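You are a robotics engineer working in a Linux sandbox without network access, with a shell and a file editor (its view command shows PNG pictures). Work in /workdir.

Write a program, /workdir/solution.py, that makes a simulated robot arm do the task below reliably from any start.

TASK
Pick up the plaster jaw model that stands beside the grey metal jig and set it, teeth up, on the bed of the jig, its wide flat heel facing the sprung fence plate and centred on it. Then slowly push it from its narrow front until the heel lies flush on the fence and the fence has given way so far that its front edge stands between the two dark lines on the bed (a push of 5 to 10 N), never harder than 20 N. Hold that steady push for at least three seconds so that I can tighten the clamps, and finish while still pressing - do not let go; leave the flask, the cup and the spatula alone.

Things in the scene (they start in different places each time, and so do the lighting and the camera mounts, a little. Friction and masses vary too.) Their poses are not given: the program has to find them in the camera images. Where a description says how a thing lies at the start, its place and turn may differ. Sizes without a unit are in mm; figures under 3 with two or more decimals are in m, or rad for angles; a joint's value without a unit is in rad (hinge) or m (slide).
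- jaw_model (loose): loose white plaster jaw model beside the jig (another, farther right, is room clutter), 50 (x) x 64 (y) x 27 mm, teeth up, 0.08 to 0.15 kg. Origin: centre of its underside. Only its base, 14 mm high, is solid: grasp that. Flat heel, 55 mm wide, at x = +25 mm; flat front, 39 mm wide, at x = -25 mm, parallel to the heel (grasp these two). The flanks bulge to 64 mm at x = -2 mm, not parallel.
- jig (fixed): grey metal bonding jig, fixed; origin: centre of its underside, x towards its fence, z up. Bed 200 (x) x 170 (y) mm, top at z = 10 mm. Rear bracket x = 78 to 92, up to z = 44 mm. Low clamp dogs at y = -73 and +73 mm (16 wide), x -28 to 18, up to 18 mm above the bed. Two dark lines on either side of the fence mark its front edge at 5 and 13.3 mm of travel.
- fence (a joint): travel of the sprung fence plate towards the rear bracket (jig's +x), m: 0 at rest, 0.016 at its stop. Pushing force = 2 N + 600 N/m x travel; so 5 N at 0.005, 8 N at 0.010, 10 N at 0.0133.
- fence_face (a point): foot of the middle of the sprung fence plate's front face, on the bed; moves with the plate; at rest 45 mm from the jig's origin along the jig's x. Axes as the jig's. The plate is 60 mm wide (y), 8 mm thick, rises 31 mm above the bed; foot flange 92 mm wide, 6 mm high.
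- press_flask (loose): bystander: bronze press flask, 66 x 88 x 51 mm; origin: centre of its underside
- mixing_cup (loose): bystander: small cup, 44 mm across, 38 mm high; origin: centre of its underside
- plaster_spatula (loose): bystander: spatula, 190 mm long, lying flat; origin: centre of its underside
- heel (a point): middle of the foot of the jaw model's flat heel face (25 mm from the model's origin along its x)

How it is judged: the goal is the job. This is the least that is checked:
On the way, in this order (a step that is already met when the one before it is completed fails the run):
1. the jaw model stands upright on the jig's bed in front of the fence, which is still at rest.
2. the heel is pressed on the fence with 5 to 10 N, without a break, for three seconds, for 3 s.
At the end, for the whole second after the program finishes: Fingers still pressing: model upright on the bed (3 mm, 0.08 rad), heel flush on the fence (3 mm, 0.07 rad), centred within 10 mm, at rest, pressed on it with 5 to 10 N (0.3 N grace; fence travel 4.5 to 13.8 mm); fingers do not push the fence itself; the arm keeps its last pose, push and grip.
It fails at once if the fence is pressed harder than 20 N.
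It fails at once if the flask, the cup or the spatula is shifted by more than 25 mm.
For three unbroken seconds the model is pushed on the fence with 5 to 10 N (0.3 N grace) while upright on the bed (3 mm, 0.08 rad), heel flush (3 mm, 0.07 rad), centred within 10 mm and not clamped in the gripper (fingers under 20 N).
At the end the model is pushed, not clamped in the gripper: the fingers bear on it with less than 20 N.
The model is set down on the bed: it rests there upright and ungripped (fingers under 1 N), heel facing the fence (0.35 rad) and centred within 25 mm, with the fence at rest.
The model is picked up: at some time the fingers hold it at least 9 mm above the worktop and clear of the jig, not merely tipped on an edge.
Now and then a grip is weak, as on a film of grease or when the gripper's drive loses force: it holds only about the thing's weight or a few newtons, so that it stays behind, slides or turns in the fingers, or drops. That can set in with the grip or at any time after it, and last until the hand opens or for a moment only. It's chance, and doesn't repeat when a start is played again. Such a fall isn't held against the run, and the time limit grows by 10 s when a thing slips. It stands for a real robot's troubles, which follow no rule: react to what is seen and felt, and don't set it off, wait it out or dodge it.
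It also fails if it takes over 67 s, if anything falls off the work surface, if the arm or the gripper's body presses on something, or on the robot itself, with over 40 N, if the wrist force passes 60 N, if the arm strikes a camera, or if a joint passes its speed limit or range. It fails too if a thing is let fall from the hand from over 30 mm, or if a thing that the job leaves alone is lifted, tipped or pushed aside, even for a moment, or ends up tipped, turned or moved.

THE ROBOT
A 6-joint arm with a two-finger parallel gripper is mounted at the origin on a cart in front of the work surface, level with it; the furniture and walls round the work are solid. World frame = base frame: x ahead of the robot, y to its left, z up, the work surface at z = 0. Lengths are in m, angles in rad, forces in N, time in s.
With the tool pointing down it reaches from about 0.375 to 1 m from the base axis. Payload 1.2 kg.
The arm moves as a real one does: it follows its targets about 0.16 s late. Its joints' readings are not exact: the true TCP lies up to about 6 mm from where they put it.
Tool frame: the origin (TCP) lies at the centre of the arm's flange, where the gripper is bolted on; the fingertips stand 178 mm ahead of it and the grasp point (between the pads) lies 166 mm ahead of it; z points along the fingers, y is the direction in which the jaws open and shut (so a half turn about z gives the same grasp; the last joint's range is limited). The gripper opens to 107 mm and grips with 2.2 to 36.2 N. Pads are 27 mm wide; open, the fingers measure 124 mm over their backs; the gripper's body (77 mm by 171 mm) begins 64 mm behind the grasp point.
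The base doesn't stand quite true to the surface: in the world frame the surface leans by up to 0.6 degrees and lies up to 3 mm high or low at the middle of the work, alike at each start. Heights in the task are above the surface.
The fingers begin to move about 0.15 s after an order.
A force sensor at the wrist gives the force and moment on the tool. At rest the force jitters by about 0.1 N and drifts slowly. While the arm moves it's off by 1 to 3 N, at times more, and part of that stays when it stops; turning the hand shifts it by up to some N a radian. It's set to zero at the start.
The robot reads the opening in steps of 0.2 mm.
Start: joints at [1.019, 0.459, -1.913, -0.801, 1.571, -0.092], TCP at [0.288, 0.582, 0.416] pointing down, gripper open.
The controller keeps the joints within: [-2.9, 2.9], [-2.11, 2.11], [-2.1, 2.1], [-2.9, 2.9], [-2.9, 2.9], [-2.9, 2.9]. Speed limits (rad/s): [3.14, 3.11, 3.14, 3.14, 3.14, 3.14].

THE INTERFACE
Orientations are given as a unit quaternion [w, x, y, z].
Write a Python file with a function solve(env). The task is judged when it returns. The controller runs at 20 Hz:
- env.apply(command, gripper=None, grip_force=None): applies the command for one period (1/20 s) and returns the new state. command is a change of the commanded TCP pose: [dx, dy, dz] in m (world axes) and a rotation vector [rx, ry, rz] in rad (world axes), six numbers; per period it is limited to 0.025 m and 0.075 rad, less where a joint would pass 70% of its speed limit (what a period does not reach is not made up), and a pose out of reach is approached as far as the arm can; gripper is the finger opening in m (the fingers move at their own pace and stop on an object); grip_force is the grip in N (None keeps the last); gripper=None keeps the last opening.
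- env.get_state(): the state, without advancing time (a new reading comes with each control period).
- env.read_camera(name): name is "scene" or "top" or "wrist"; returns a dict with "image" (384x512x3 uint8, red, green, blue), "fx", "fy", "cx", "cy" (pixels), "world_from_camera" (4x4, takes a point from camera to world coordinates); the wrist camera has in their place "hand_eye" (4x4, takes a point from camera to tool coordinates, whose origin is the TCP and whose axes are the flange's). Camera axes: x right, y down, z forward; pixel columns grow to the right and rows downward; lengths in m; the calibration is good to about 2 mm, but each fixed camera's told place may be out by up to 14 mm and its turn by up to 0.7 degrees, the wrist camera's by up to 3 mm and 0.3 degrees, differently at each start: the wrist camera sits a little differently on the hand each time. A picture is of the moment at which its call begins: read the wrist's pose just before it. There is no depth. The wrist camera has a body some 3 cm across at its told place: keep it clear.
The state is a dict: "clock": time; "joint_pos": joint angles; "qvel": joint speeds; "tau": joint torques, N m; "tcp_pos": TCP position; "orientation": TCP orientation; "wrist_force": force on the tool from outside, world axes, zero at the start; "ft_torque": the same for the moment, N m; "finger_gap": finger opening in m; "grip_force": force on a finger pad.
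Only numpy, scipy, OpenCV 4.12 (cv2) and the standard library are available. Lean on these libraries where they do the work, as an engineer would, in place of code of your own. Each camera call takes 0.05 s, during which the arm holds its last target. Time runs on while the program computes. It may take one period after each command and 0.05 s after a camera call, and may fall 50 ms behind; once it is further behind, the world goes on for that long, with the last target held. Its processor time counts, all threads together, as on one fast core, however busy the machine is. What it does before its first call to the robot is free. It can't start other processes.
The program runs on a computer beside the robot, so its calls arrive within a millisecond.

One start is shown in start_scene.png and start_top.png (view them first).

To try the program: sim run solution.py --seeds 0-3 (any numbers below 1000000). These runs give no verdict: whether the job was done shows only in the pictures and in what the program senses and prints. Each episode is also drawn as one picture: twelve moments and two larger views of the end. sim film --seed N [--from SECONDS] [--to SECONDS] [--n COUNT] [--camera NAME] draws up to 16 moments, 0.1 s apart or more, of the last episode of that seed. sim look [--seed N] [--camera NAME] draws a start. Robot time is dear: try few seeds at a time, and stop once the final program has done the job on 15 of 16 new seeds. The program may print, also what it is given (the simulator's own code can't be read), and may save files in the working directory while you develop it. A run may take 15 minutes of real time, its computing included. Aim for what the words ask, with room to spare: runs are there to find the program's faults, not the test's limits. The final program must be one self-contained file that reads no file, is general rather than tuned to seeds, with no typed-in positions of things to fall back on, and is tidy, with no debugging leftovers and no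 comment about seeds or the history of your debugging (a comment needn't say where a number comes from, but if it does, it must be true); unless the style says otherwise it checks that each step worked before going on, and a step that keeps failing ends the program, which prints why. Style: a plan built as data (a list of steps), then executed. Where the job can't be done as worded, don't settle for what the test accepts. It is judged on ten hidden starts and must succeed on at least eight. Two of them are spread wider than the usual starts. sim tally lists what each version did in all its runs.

View /workdir/start_scene.png

View /workdir/start_top.png

```bash
cd /workdir; ls -la; sim --help; sim run --help; sim look --help; sim film --help; nproc; python3 -c "import cv2,scipy,numpy;print(cv2.__version__,scipy.__version__,numpy.__version__)"
```

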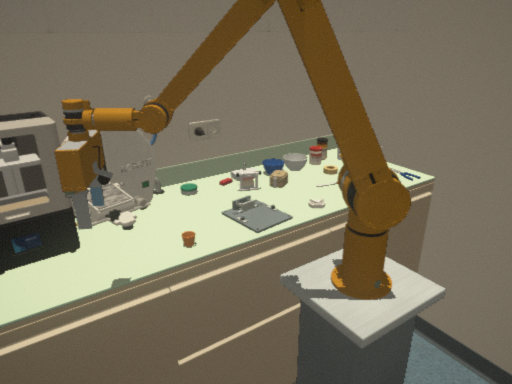

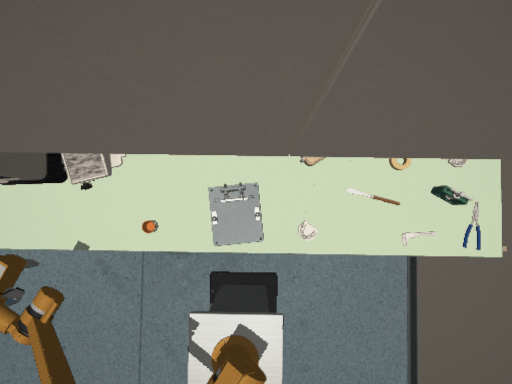

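```text
total 560
drwxr-xr-x  3 agent agent   4096 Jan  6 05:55 .
drwxr-xr-x 23 root  root    4096 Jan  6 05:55 ..
drwxr-xr-x  2 agent agent   4096 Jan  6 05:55 pics
-rw-r--r--  1 agent agent 297466 Jan  1  1970 start_scene.png
-rw-r--r--  1 agent agent 261557 Jan  1  1970 start_top.png
usage: sim [-h] {run,look,film,tally} ...

positional arguments:
  {run,look,film,tally}

options:
  -h, --help            show this help message and exit
usage: sim run [-h] [--seeds SEEDS] [--film] program

positional arguments:
  program

options:
  -h, --help     show this help message and exit
  --seeds SEEDS
  --film
usage: sim look [-h] [--seed SEED] [--camera CAMERA]

options:
  -h, --help       show this help message and exit
  --seed SEED
  --camera CAMERA
usage: sim film [-h] [--seed SEED] [--from START] [--to STOP] [--n N]
                [--camera CAMERA]

options:
  -h, --help       show this help message and exit
  --seed SEED
  --from START
  --to STOP
  --n N
  --camera CAMERA
4
4.12.0 1.16.1 2.3.5
```

```bash
cd /workdir; for s in 1 2 3 4 5 6; do sim look --seed $s --camera top; done; sim look --seed 1 --camera wrist;  sim look --seed 1; ls pics
cat > probe.py <<'E'
import numpy as np, cv2, pickle
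def solve(env):
    s=env.get_state(); print(s)
    for n in ['scene','top','wrist']:
        c=env.read_camera(n); print(n,{k:v for k,v in c.items() if k!='image'})
E
sim run probe.py --seeds 0
```

```text
picture: /workdir/pics/look_1.png
picture: /workdir/pics/look_2.png
picture: /workdir/pics/look_3.png
picture: /workdir/pics/look_4.png
picture: /workdir/pics/look_5.png
picture: /workdir/pics/look_6.png
picture: /workdir/pics/look_7.png
picture: /workdir/pics/look_8.png
look_1.png
look_2.png
look_3.png
look_4.png
look_5.png
look_6.png
look_7.png
look_8.png
seed 0: ran (1.45 s)
  peaks (forces smoothed over 0.04 s; joint_speed as a share of its limit): {'wrist_N': 0.02, 'joint_speed': 0.0}
  printed:
    {'clock': 0.0, 'joint_pos': array([ 1.01859544,  0.45912399, -1.9132819 , -0.80003815,  1.5707991 ,
           -0.09240465]), 'qvel': array([ 0.00092064, -0.00071326, -0.00180505, -0.00291806, -0.00197641,
           -0.00018389]), 'tau': array([ 7.72615976e-02, -2.09241626e+01,  8.24468321e+00, -1.96849945e+00,
           -9.62016102e-05,  4.34544665e-03]), 'tcp_pos': array([0.28843815, 0.58244429, 0.41545304]), 'orientation': array([ 3.49749972e-04,  8.49636578e-01,  5.27368058e-01, -7.03570792e-04]), 'wrist_force': array([0., 0., 0.]), 'ft_torque': array([-6.00675811e-05, -8.45170056e-04,  5.11252156e-04]), 'grip_force': 0.0, 'finger_gap': 0.106769}
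    scene {'fx': 390.06047588170725, 'fy': 390.06047588170725, 'cx': 256.73986127755614, 'cy': 191.63826280449587, 'world_from_camera': array([[-0.58185203, -0.31094224,  0.75150724, -0.56699356],
           [-0.81271642,  0.25713615, -0.52285086,  0.68971034],
           [-0.03066326, -0.91498411, -0.40232305,  0.6300543 ],
           [ 0.        ,  0.        ,  0.        ,  1.        ]])}
    top {'fx': 401.478551566511, 'fy': 401.478551566511, 'cx': 253.27650299335323, 'cy': 190.75235483370153, 'world_from_camera': array([[-3.00421814e-03, -9.97857628e-01,  6.53538698e-02,
             5.03934840e-01],
           [-9.99995442e-01,  2.97818850e-03, -4.95706371e-04,
            -4.60987198e-02],
           [ 3.00008240e-04, -6.53550612e-02, -9.97862028e-01,
             1.35849501e+00],
           [ 0.00000000e+00,  0.00000000e+00,  0.00000000e+00,
             1.00000000e+00]])}
    wrist {'fx': 336.97790044766765, 'fy': 336.97790044766765, 'cx': 255.05478597834482, 'cy': 193.5961265363571, 'hand_eye': array([[ 1.41935906e-05, -9.64170242e-01, -2.65284271e-01,
             7.34177954e-02],
           [ 9.99999989e-01,  5.30710779e-05, -1.39382420e-04,
             6.99771776e-03],
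           [ 1.48467304e-04, -2.65284266e-01,  9.64170232e-01,
             1.92594011e-02],
           [ 0.00000000e+00,  0.00000000e+00,  0.00000000e+00,
             1.00000000e+00]])}
1 run
```

```bash
cd /workdir; python3 -c "
import cv2,numpy as np
ims=[cv2.imread(f'pics/look_{i}.png') for i in range(1,9)]
print([i.shape for i in ims])
cv2.imwrite('m.png',np.vstack([cv2.resize(i[130:280],None,fx=2,fy=2,interpolation=cv2.INTER_CUBIC) for i in ims[:6]]))
cv2.imwrite('m2.png',np.hstack(ims[6:8]))
"
```

View /workdir/m.png

View /workdir/m2.png

```text
[(384, 512, 3), (384, 512, 3), (384, 512, 3), (384, 512, 3), (384, 512, 3), (384, 512, 3), (384, 512, 3), (384, 512, 3)]
```

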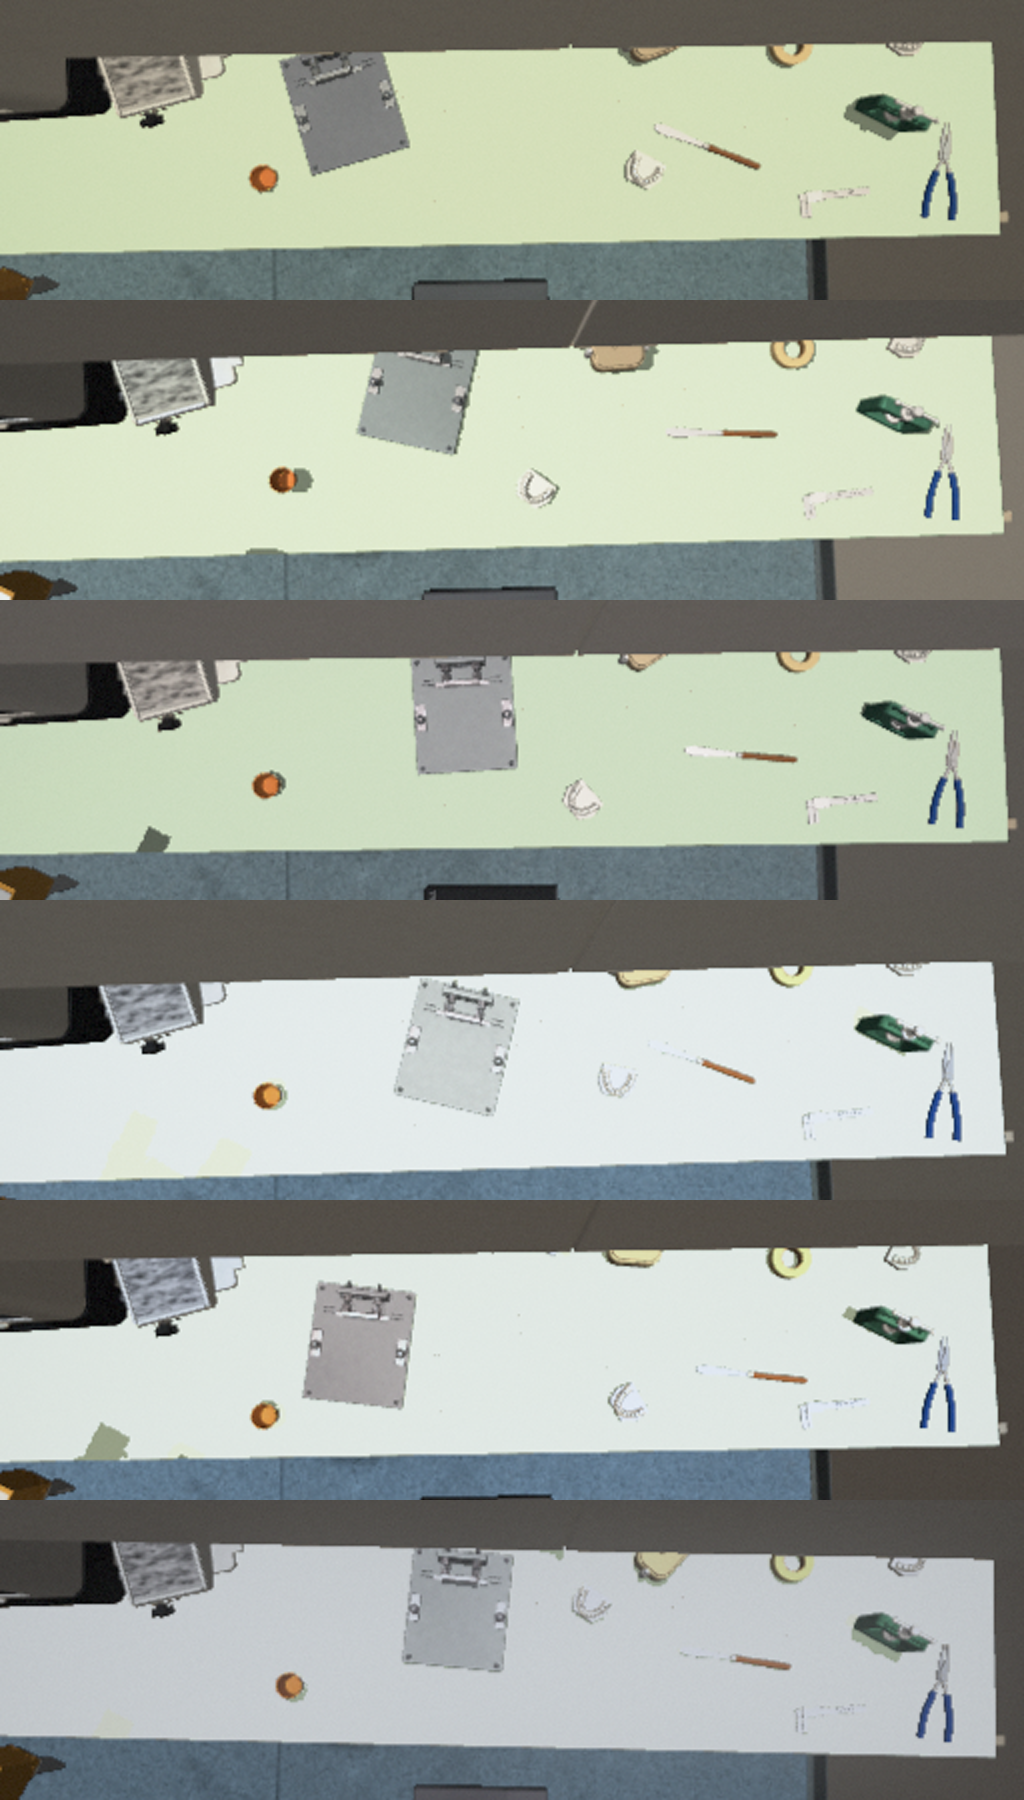

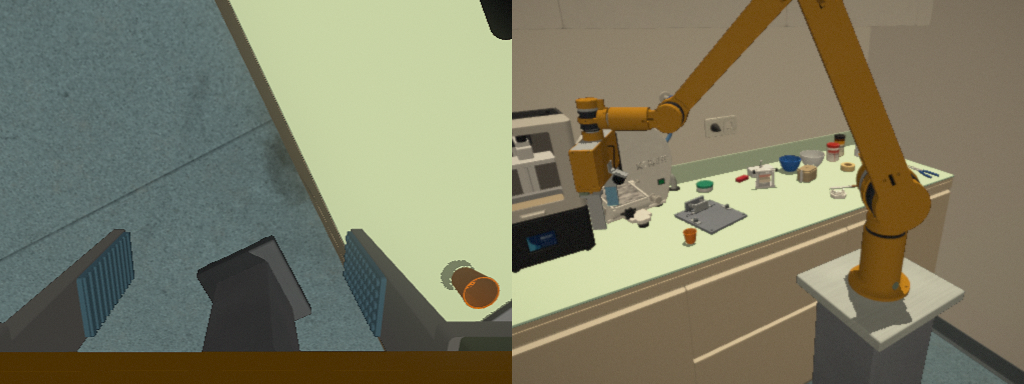

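```bash
cd /workdir; mkdir -p data; cat > probe.py <<'E'
import numpy as np, cv2, pickle, time
from scipy.spatial.transform import Rotation as R
def rot(s):
    q=s['orientation']; return R.from_quat([*q[1:],q[0]])
def down(yaw,tilt=0):
    return R.from_euler('z',yaw)*R.from_euler('y',-tilt)*R.from_euler('x',np.pi)
def solve(env):
    s=env.get_state(); P=[s['tcp_pos'].copy(),rot(s)]
    out=[]
    def move(p,r,g=None):
        p=np.array(p);p0,r0=P; d=p-p0; rv=(r*r0.inv()).as_rotvec()
        n=int(max(np.linalg.norm(d)/0.3,np.linalg.norm(rv)/0.8,0.4)*1.5*20)
        u=np.linspace(0,1,n+1); u=u*u*(3-2*u)
        for du in np.diff(u): env.apply(np.r_[d*du,rv*du],gripper=g)
        for i in range(10): s=env.apply(np.zeros(6))
        P[:]=p,r
        print(round(s['clock'],2),(s['tcp_pos']-p).round(4),(rot(s)*r.inv()).as_rotvec().round(4),s['wrist_force'].round(2),s['joint_pos'].round(2))
    def snap(n='wrist'):
        s=env.get_state(); c=env.read_camera(n); c['state']=s; out.append(c)
    snap('top');snap('scene')
    move([.45,.1,.42],down(0,.35),0.0);snap()
    move([.45,-.25,.42],down(0,.35));snap()
    move([.5,-.25,.30],down(0,.26),.107);snap()
    move([.55,.06,.33],down(0,.26));snap()
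    pickle.dump(out,open(f'data/a{int(out[0]["world_from_camera"][0,3]*1e6)}.pkl','wb'))
    print(int(out[0]["world_from_camera"][0,3]*1e6))
E
sim run probe.py --seeds 2; sim run probe.py --seeds 4-6; ls data
```

```text
seed 2: ran (10.05 s)
  peaks (forces smoothed over 0.04 s; joint_speed as a share of its limit): {'wrist_N': 1.11, 'joint_speed': 0.18}
  printed:
    3.1 [0.0901 0.0865 0.0572] [-0.0131  0.0822 -0.0041] [-0.86 -0.47 -0.36] [ 0.23  0.3  -2.1  -1.09  1.5   0.22]
    5.4 [0.1145 0.092  0.07  ] [-0.016   0.0982 -0.005 ] [-1.07 -0.42  0.11] [-0.38  0.3  -2.05 -1.02  1.65 -0.37]
    6.6 [0.1143 0.0915 0.0707] [-0.0167  0.0972 -0.0044] [-1.37 -0.96 -0.29] [-0.35  0.55 -2.03 -1.16  1.61 -0.34]
    8.7 [0.1145 0.091  0.07  ] [-0.0163  0.0983 -0.005 ] [-0.54 -0.95 -0.06] [ 0.14  0.56 -1.88 -1.02  1.53  0.14]
    487003
seed 2 drawn, picture: /workdir/pics/film_2_2.png
1 run
seed 4: ran (10.05 s)
  peaks (forces smoothed over 0.04 s; joint_speed as a share of its limit): {'wrist_N': 1.11, 'joint_speed': 0.18}
  printed:
    3.1 [0.0901 0.0865 0.0572] [-0.0131  0.0822 -0.0041] [-0.02  1.94 -0.35] [ 0.23  0.3  -2.1  -1.09  1.5   0.22]
    5.4 [0.1145 0.092  0.07  ] [-0.016   0.0982 -0.005 ] [-0.05  2.28 -0.57] [-0.38  0.3  -2.05 -1.02  1.65 -0.37]
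    6.6 [0.1143 0.0915 0.0707] [-0.0167  0.0972 -0.0044] [ 0.07  2.03 -0.01] [-0.35  0.55 -2.03 -1.16  1.61 -0.34]
    8.7 [0.1145 0.091  0.07  ] [-0.0163  0.0983 -0.005 ] [ 0.29  1.96 -0.64] [ 0.14  0.56 -1.88 -1.02  1.53  0.14]
    497712
seed 5: ran (10.05 s)
  peaks (forces smoothed over 0.04 s; joint_speed as a share of its limit): {'wrist_N': 1.11, 'joint_speed': 0.18}
  printed:
    3.1 [0.0901 0.0865 0.0572] [-0.0131  0.0822 -0.0041] [ 0.78 -0.1   0.2 ] [ 0.23  0.3  -2.1  -1.09  1.5   0.22]
    5.4 [0.1145 0.092  0.07  ] [-0.016   0.0982 -0.005 ] [ 0.94 -0.3  -0.29] [-0.38  0.3  -2.05 -1.02  1.65 -0.37]
    6.6 [0.1143 0.0915 0.0707] [-0.0167  0.0972 -0.0044] [ 1.26 -0.12 -0.01] [-0.35  0.55 -2.03 -1.16  1.61 -0.34]
    8.7 [0.1145 0.091  0.07  ] [-0.0163  0.0983 -0.005 ] [ 1.76 -0.39  0.13] [ 0.14  0.56 -1.88 -1.02  1.53  0.14]
    474526
seed 6: ran (10.05 s)
  peaks (forces smoothed over 0.04 s; joint_speed as a share of its limit): {'wrist_N': 1.11, 'joint_speed': 0.18}
  printed:
    3.1 [0.0901 0.0865 0.0572] [-0.0131  0.0822 -0.0041] [ 1.39 -1.53  0.55] [ 0.23  0.3  -2.1  -1.09  1.5   0.22]
    5.4 [0.1145 0.092  0.07  ] [-0.016   0.0982 -0.005 ] [ 1.01 -1.7   0.64] [-0.38  0.3  -2.05 -1.02  1.65 -0.37]
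    6.6 [0.1143 0.0915 0.0707] [-0.0167  0.0972 -0.0044] [ 0.87 -1.76  0.25] [-0.35  0.55 -2.03 -1.16  1.61 -0.34]
    8.7 [0.1145 0.091  0.07  ] [-0.0163  0.0983 -0.005 ] [ 1.24 -1.58  0.83] [ 0.14  0.56 -1.88 -1.02  1.53  0.14]
    478745
seed 4 drawn, picture: /workdir/pics/film_5_4.png
seed 5 drawn, picture: /workdir/pics/film_5_5.png
seed 6 drawn, picture: /workdir/pics/film_5_6.png
3 run
a474526.pkl
a478745.pkl
a487003.pkl
a497712.pkl
```

```bash
cd /workdir; cat > v.py <<'E'
import pickle,cv2,numpy as np
rows=[]
for n in [487003,497712,474526,478745]:
    d=pickle.load(open(f'data/a{n}.pkl','rb'))
    rows.append(np.hstack([c['image'][...,::-1] for c in d[2:]]))
cv2.imwrite('m.png',np.vstack(rows))
for c in d[1:]: print(c['state']['joint_pos'].round(4),c['state']['tcp_pos'].round(4),c['state']['orientation'].round(4))
E
python3 v.py
```

View /workdir/m.png

View /workdir/pics/film_2_2.png

```text
[ 1.0186  0.4591 -1.9133 -0.8     1.5708 -0.0924] [0.2884 0.5824 0.4155] [ 3.000e-04  8.496e-01  5.274e-01 -7.000e-04]
[ 0.2326  0.3046 -2.1023 -1.094   1.4964  0.2247] [0.5401 0.1865 0.4772] [ 6.800e-03  9.910e-01 -9.000e-04  1.335e-01]
[-0.3807  0.3016 -2.048  -1.0193  1.6479 -0.3693] [ 0.5645 -0.158   0.49  ] [ 0.0083  0.992  -0.001   0.1256]
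[-0.3497  0.5478 -2.0282 -1.1642  1.6101 -0.3444] [ 0.6143 -0.1585  0.3707] [ 0.0086  0.9967 -0.0011  0.0813]
[ 0.1377  0.5574 -1.8764 -1.0209  1.5318  0.1375] [0.6645 0.151  0.4   ] [ 0.0084  0.9967 -0.0014  0.0808]
```

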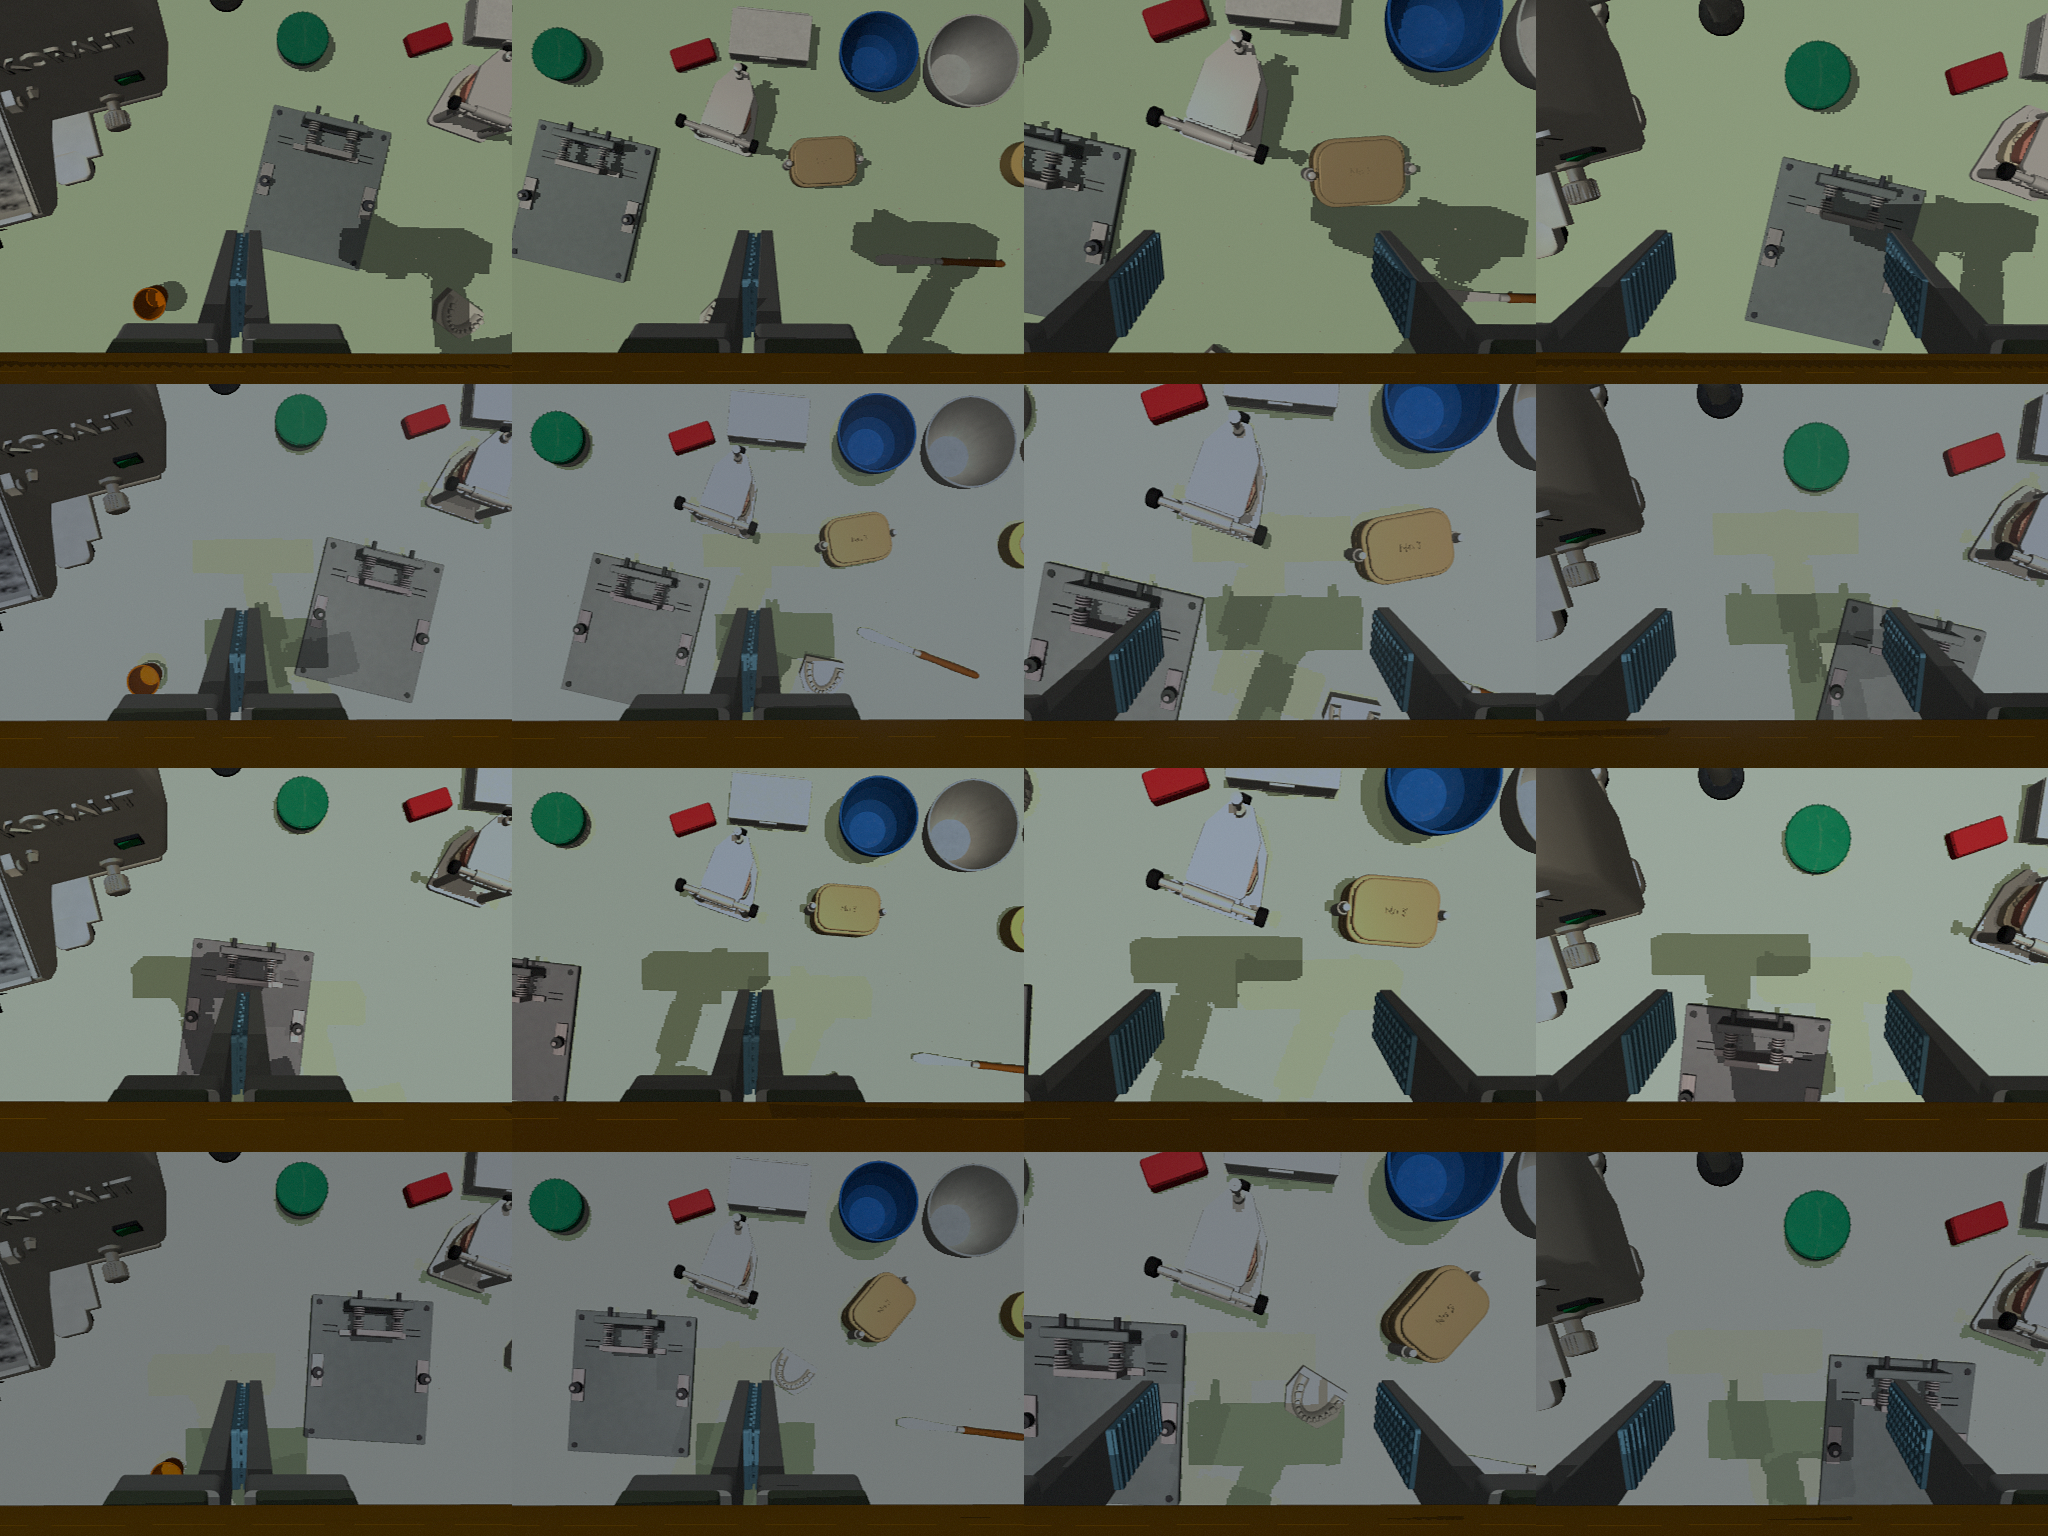

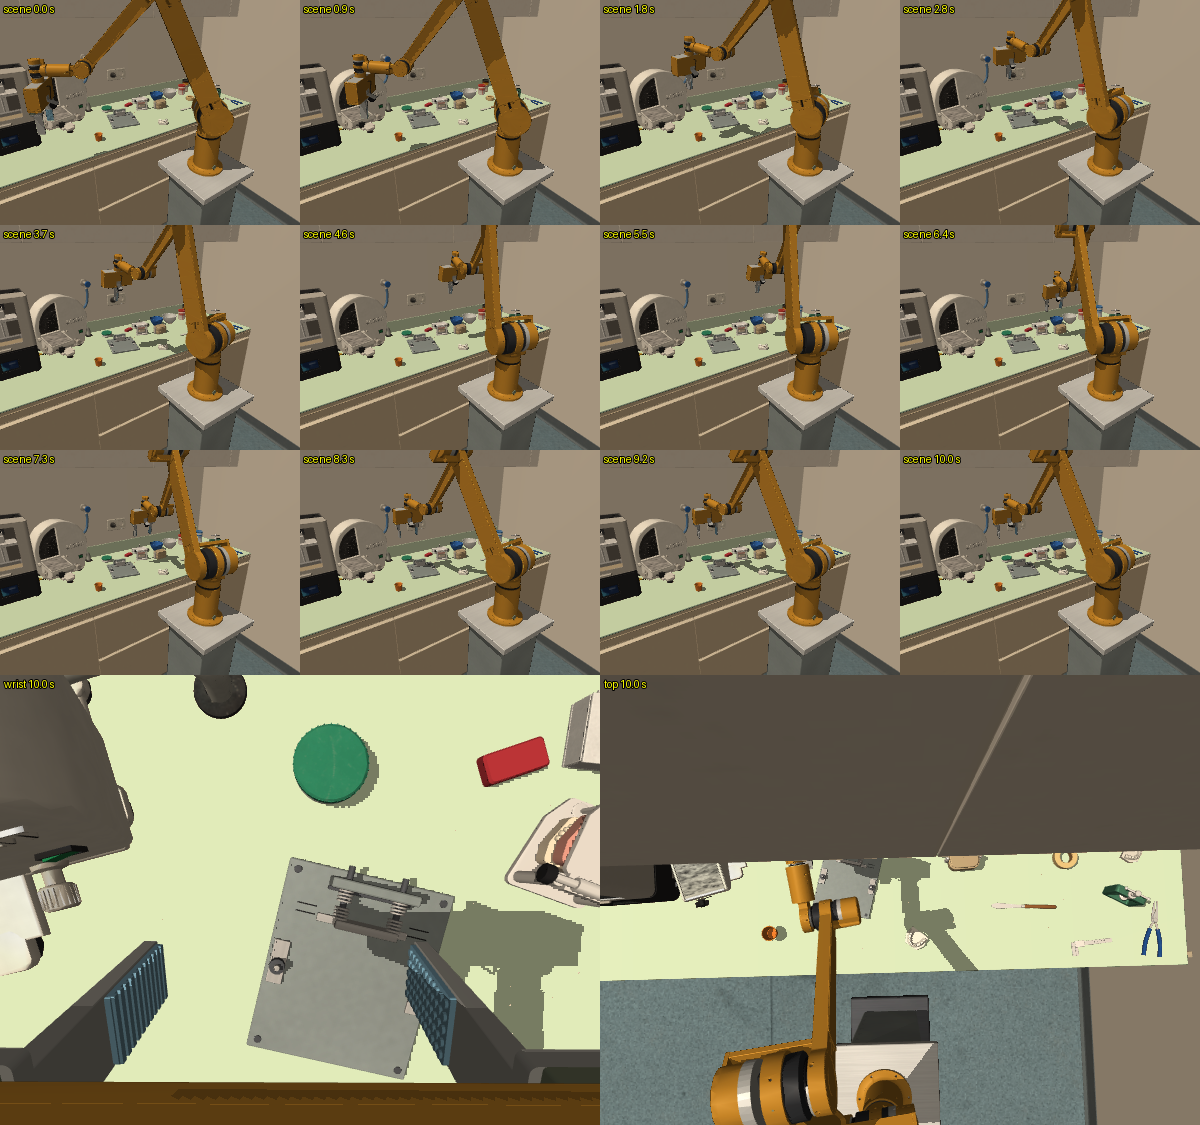

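```bash
cd /workdir; cat > k.py <<'E'
import pickle,numpy as np
from scipy.optimize import least_squares
from scipy.spatial.transform import Rotation as R
d=pickle.load(open('data/a487003.pkl','rb'))
S=[c['state'] for c in d[1:]]
def res(x):
    h,L1,L2,L3,d6,lat=x; o=[]
    for s in S:
        q=s['joint_pos']; qq=s['orientation']; z=R.from_quat([*qq[1:],qq[0]]).apply([0,0,1])
        a=np.array([q[1],q[1]-q[2],q[1]-q[2]+q[3]])
        r=np.dot([L1,L2,L3],np.sin(a)); zz=h+np.dot([L1,L2,L3],np.cos(a))
        o+=list(R.from_euler('z',q[0]).apply([r,lat,zz])+d6*z-s['tcp_pos'])
    return o
r=least_squares(res,[.2,.6,.4,.15,.05,.06]);print(r.x,np.abs(r.fun).max())
h,L1,L2,L3,d6,lat=r.x
Dmin=np.sqrt(L1**2+L2**2+2*L1*L2*np.cos(2.1));print(Dmin)
for t in [0,.15,.3,-.15,-.3]:
  print(t,[(z,round(float(np.hypot(lat,np.sqrt(max(0,Dmin**2-(z+d6*np.cos(t)-L3*np.sin(t)-h)**2))+L3*np.cos(t)+d6*np.sin(t))),3)) for z in [.18,.25,.3,.35,.42,.5,.55,.6]])
E
python3 k.py; python3 -c "
import cv2,numpy as np
m=cv2.imread('m.png')
c=[(458,312),(822,675),(793,1370),(1315,1395)]
cv2.imwrite('m2.png',np.hstack([cv2.resize(cv2.convertScaleAbs(m[y-45:y+45,x-45:x+45],alpha=1.6),None,fx=5,fy=5,interpolation=cv2.INTER_CUBIC) for x,y in c]))"
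```

View /workdir/m2.png

```text
[0.26358 0.5184  0.37915 0.15379 0.04019 0.05996] 2.998746806426311e-10
0.4626412273963266
0 [(0.18, 0.617), (0.25, 0.619), (0.3, 0.613), (0.35, 0.602), (0.42, 0.576), (0.5, 0.528), (0.55, 0.485), (0.6, 0.427)]
0.15 [(0.18, 0.619), (0.25, 0.624), (0.3, 0.621), (0.35, 0.612), (0.42, 0.59), (0.5, 0.549), (0.55, 0.511), (0.6, 0.461)]
0.3 [(0.18, 0.615), (0.25, 0.624), (0.3, 0.623), (0.35, 0.617), (0.42, 0.6), (0.5, 0.564), (0.55, 0.531), (0.6, 0.487)]
-0.15 [(0.18, 0.611), (0.25, 0.609), (0.3, 0.601), (0.35, 0.587), (0.42, 0.557), (0.5, 0.503), (0.55, 0.454), (0.6, 0.385)]
-0.3 [(0.18, 0.601), (0.25, 0.595), (0.3, 0.585), (0.35, 0.568), (0.42, 0.534), (0.5, 0.473), (0.55, 0.417), (0.6, 0.334)]
```

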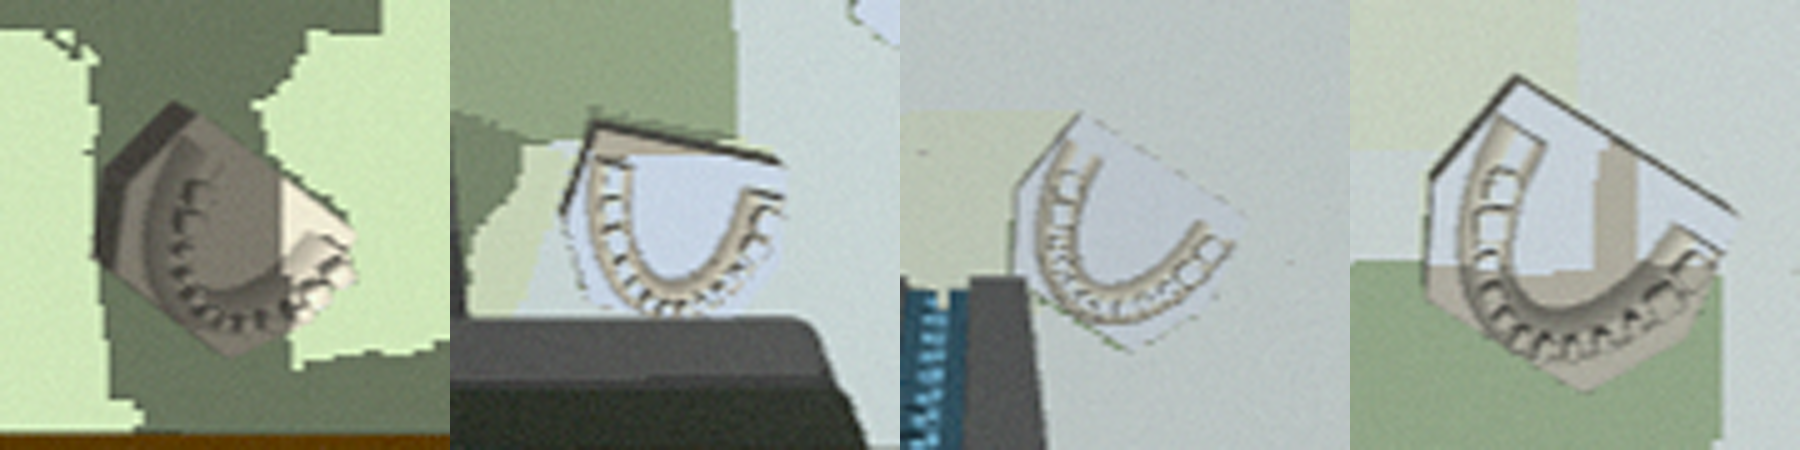

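```bash
cd /workdir; for s in $(seq 10 33); do sim look --seed $s --camera top; done | awk '{print $2}' > looks.txt; python3 -c "
import cv2,numpy as np,pickle
ims=[cv2.imread(l.strip())[140:265,110:430] for l in open('looks.txt')]
cv2.imwrite('m.png',cv2.resize(np.vstack([np.hstack(ims[i:i+4]) for i in range(0,24,4)]),None,fx=1.5,fy=1.5,interpolation=cv2.INTER_CUBIC))
d=pickle.load(open('data/a497712.pkl','rb'))
cv2.imwrite('m2.png',cv2.resize(np.hstack([cv2.convertScaleAbs(d[1]['image'][...,::-1],alpha=1.5),d[0]['image'][...,::-1]]),None,fx=2,fy=2))
for c in d[:2]: print({k:v for k,v in c.items() if k not in('image','state')})
"
```

View /workdir/m.png

View /workdir/m2.png

```text
{'fx': 401.478551566511, 'fy': 401.478551566511, 'cx': 253.27650299335323, 'cy': 190.75235483370153, 'world_from_camera': array([[-0.03818534, -0.9969818 ,  0.06759563,  0.4977124 ],
       [-0.99926048,  0.03779191, -0.00709003, -0.05671414],
       [ 0.00451406, -0.06781638, -0.99768761,  1.34073162],
       [ 0.        ,  0.        ,  0.        ,  1.        ]])}
{'fx': 390.06047588170725, 'fy': 390.06047588170725, 'cx': 256.73986127755614, 'cy': 191.63826280449587, 'world_from_camera': array([[-0.56141397, -0.34328078,  0.75297587, -0.55651992],
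       [-0.82750694,  0.22537197, -0.51423705,  0.71771038],
       [ 0.00682804, -0.91179262, -0.4105942 ,  0.65392893],
       [ 0.        ,  0.        ,  0.        ,  1.        ]])}
```

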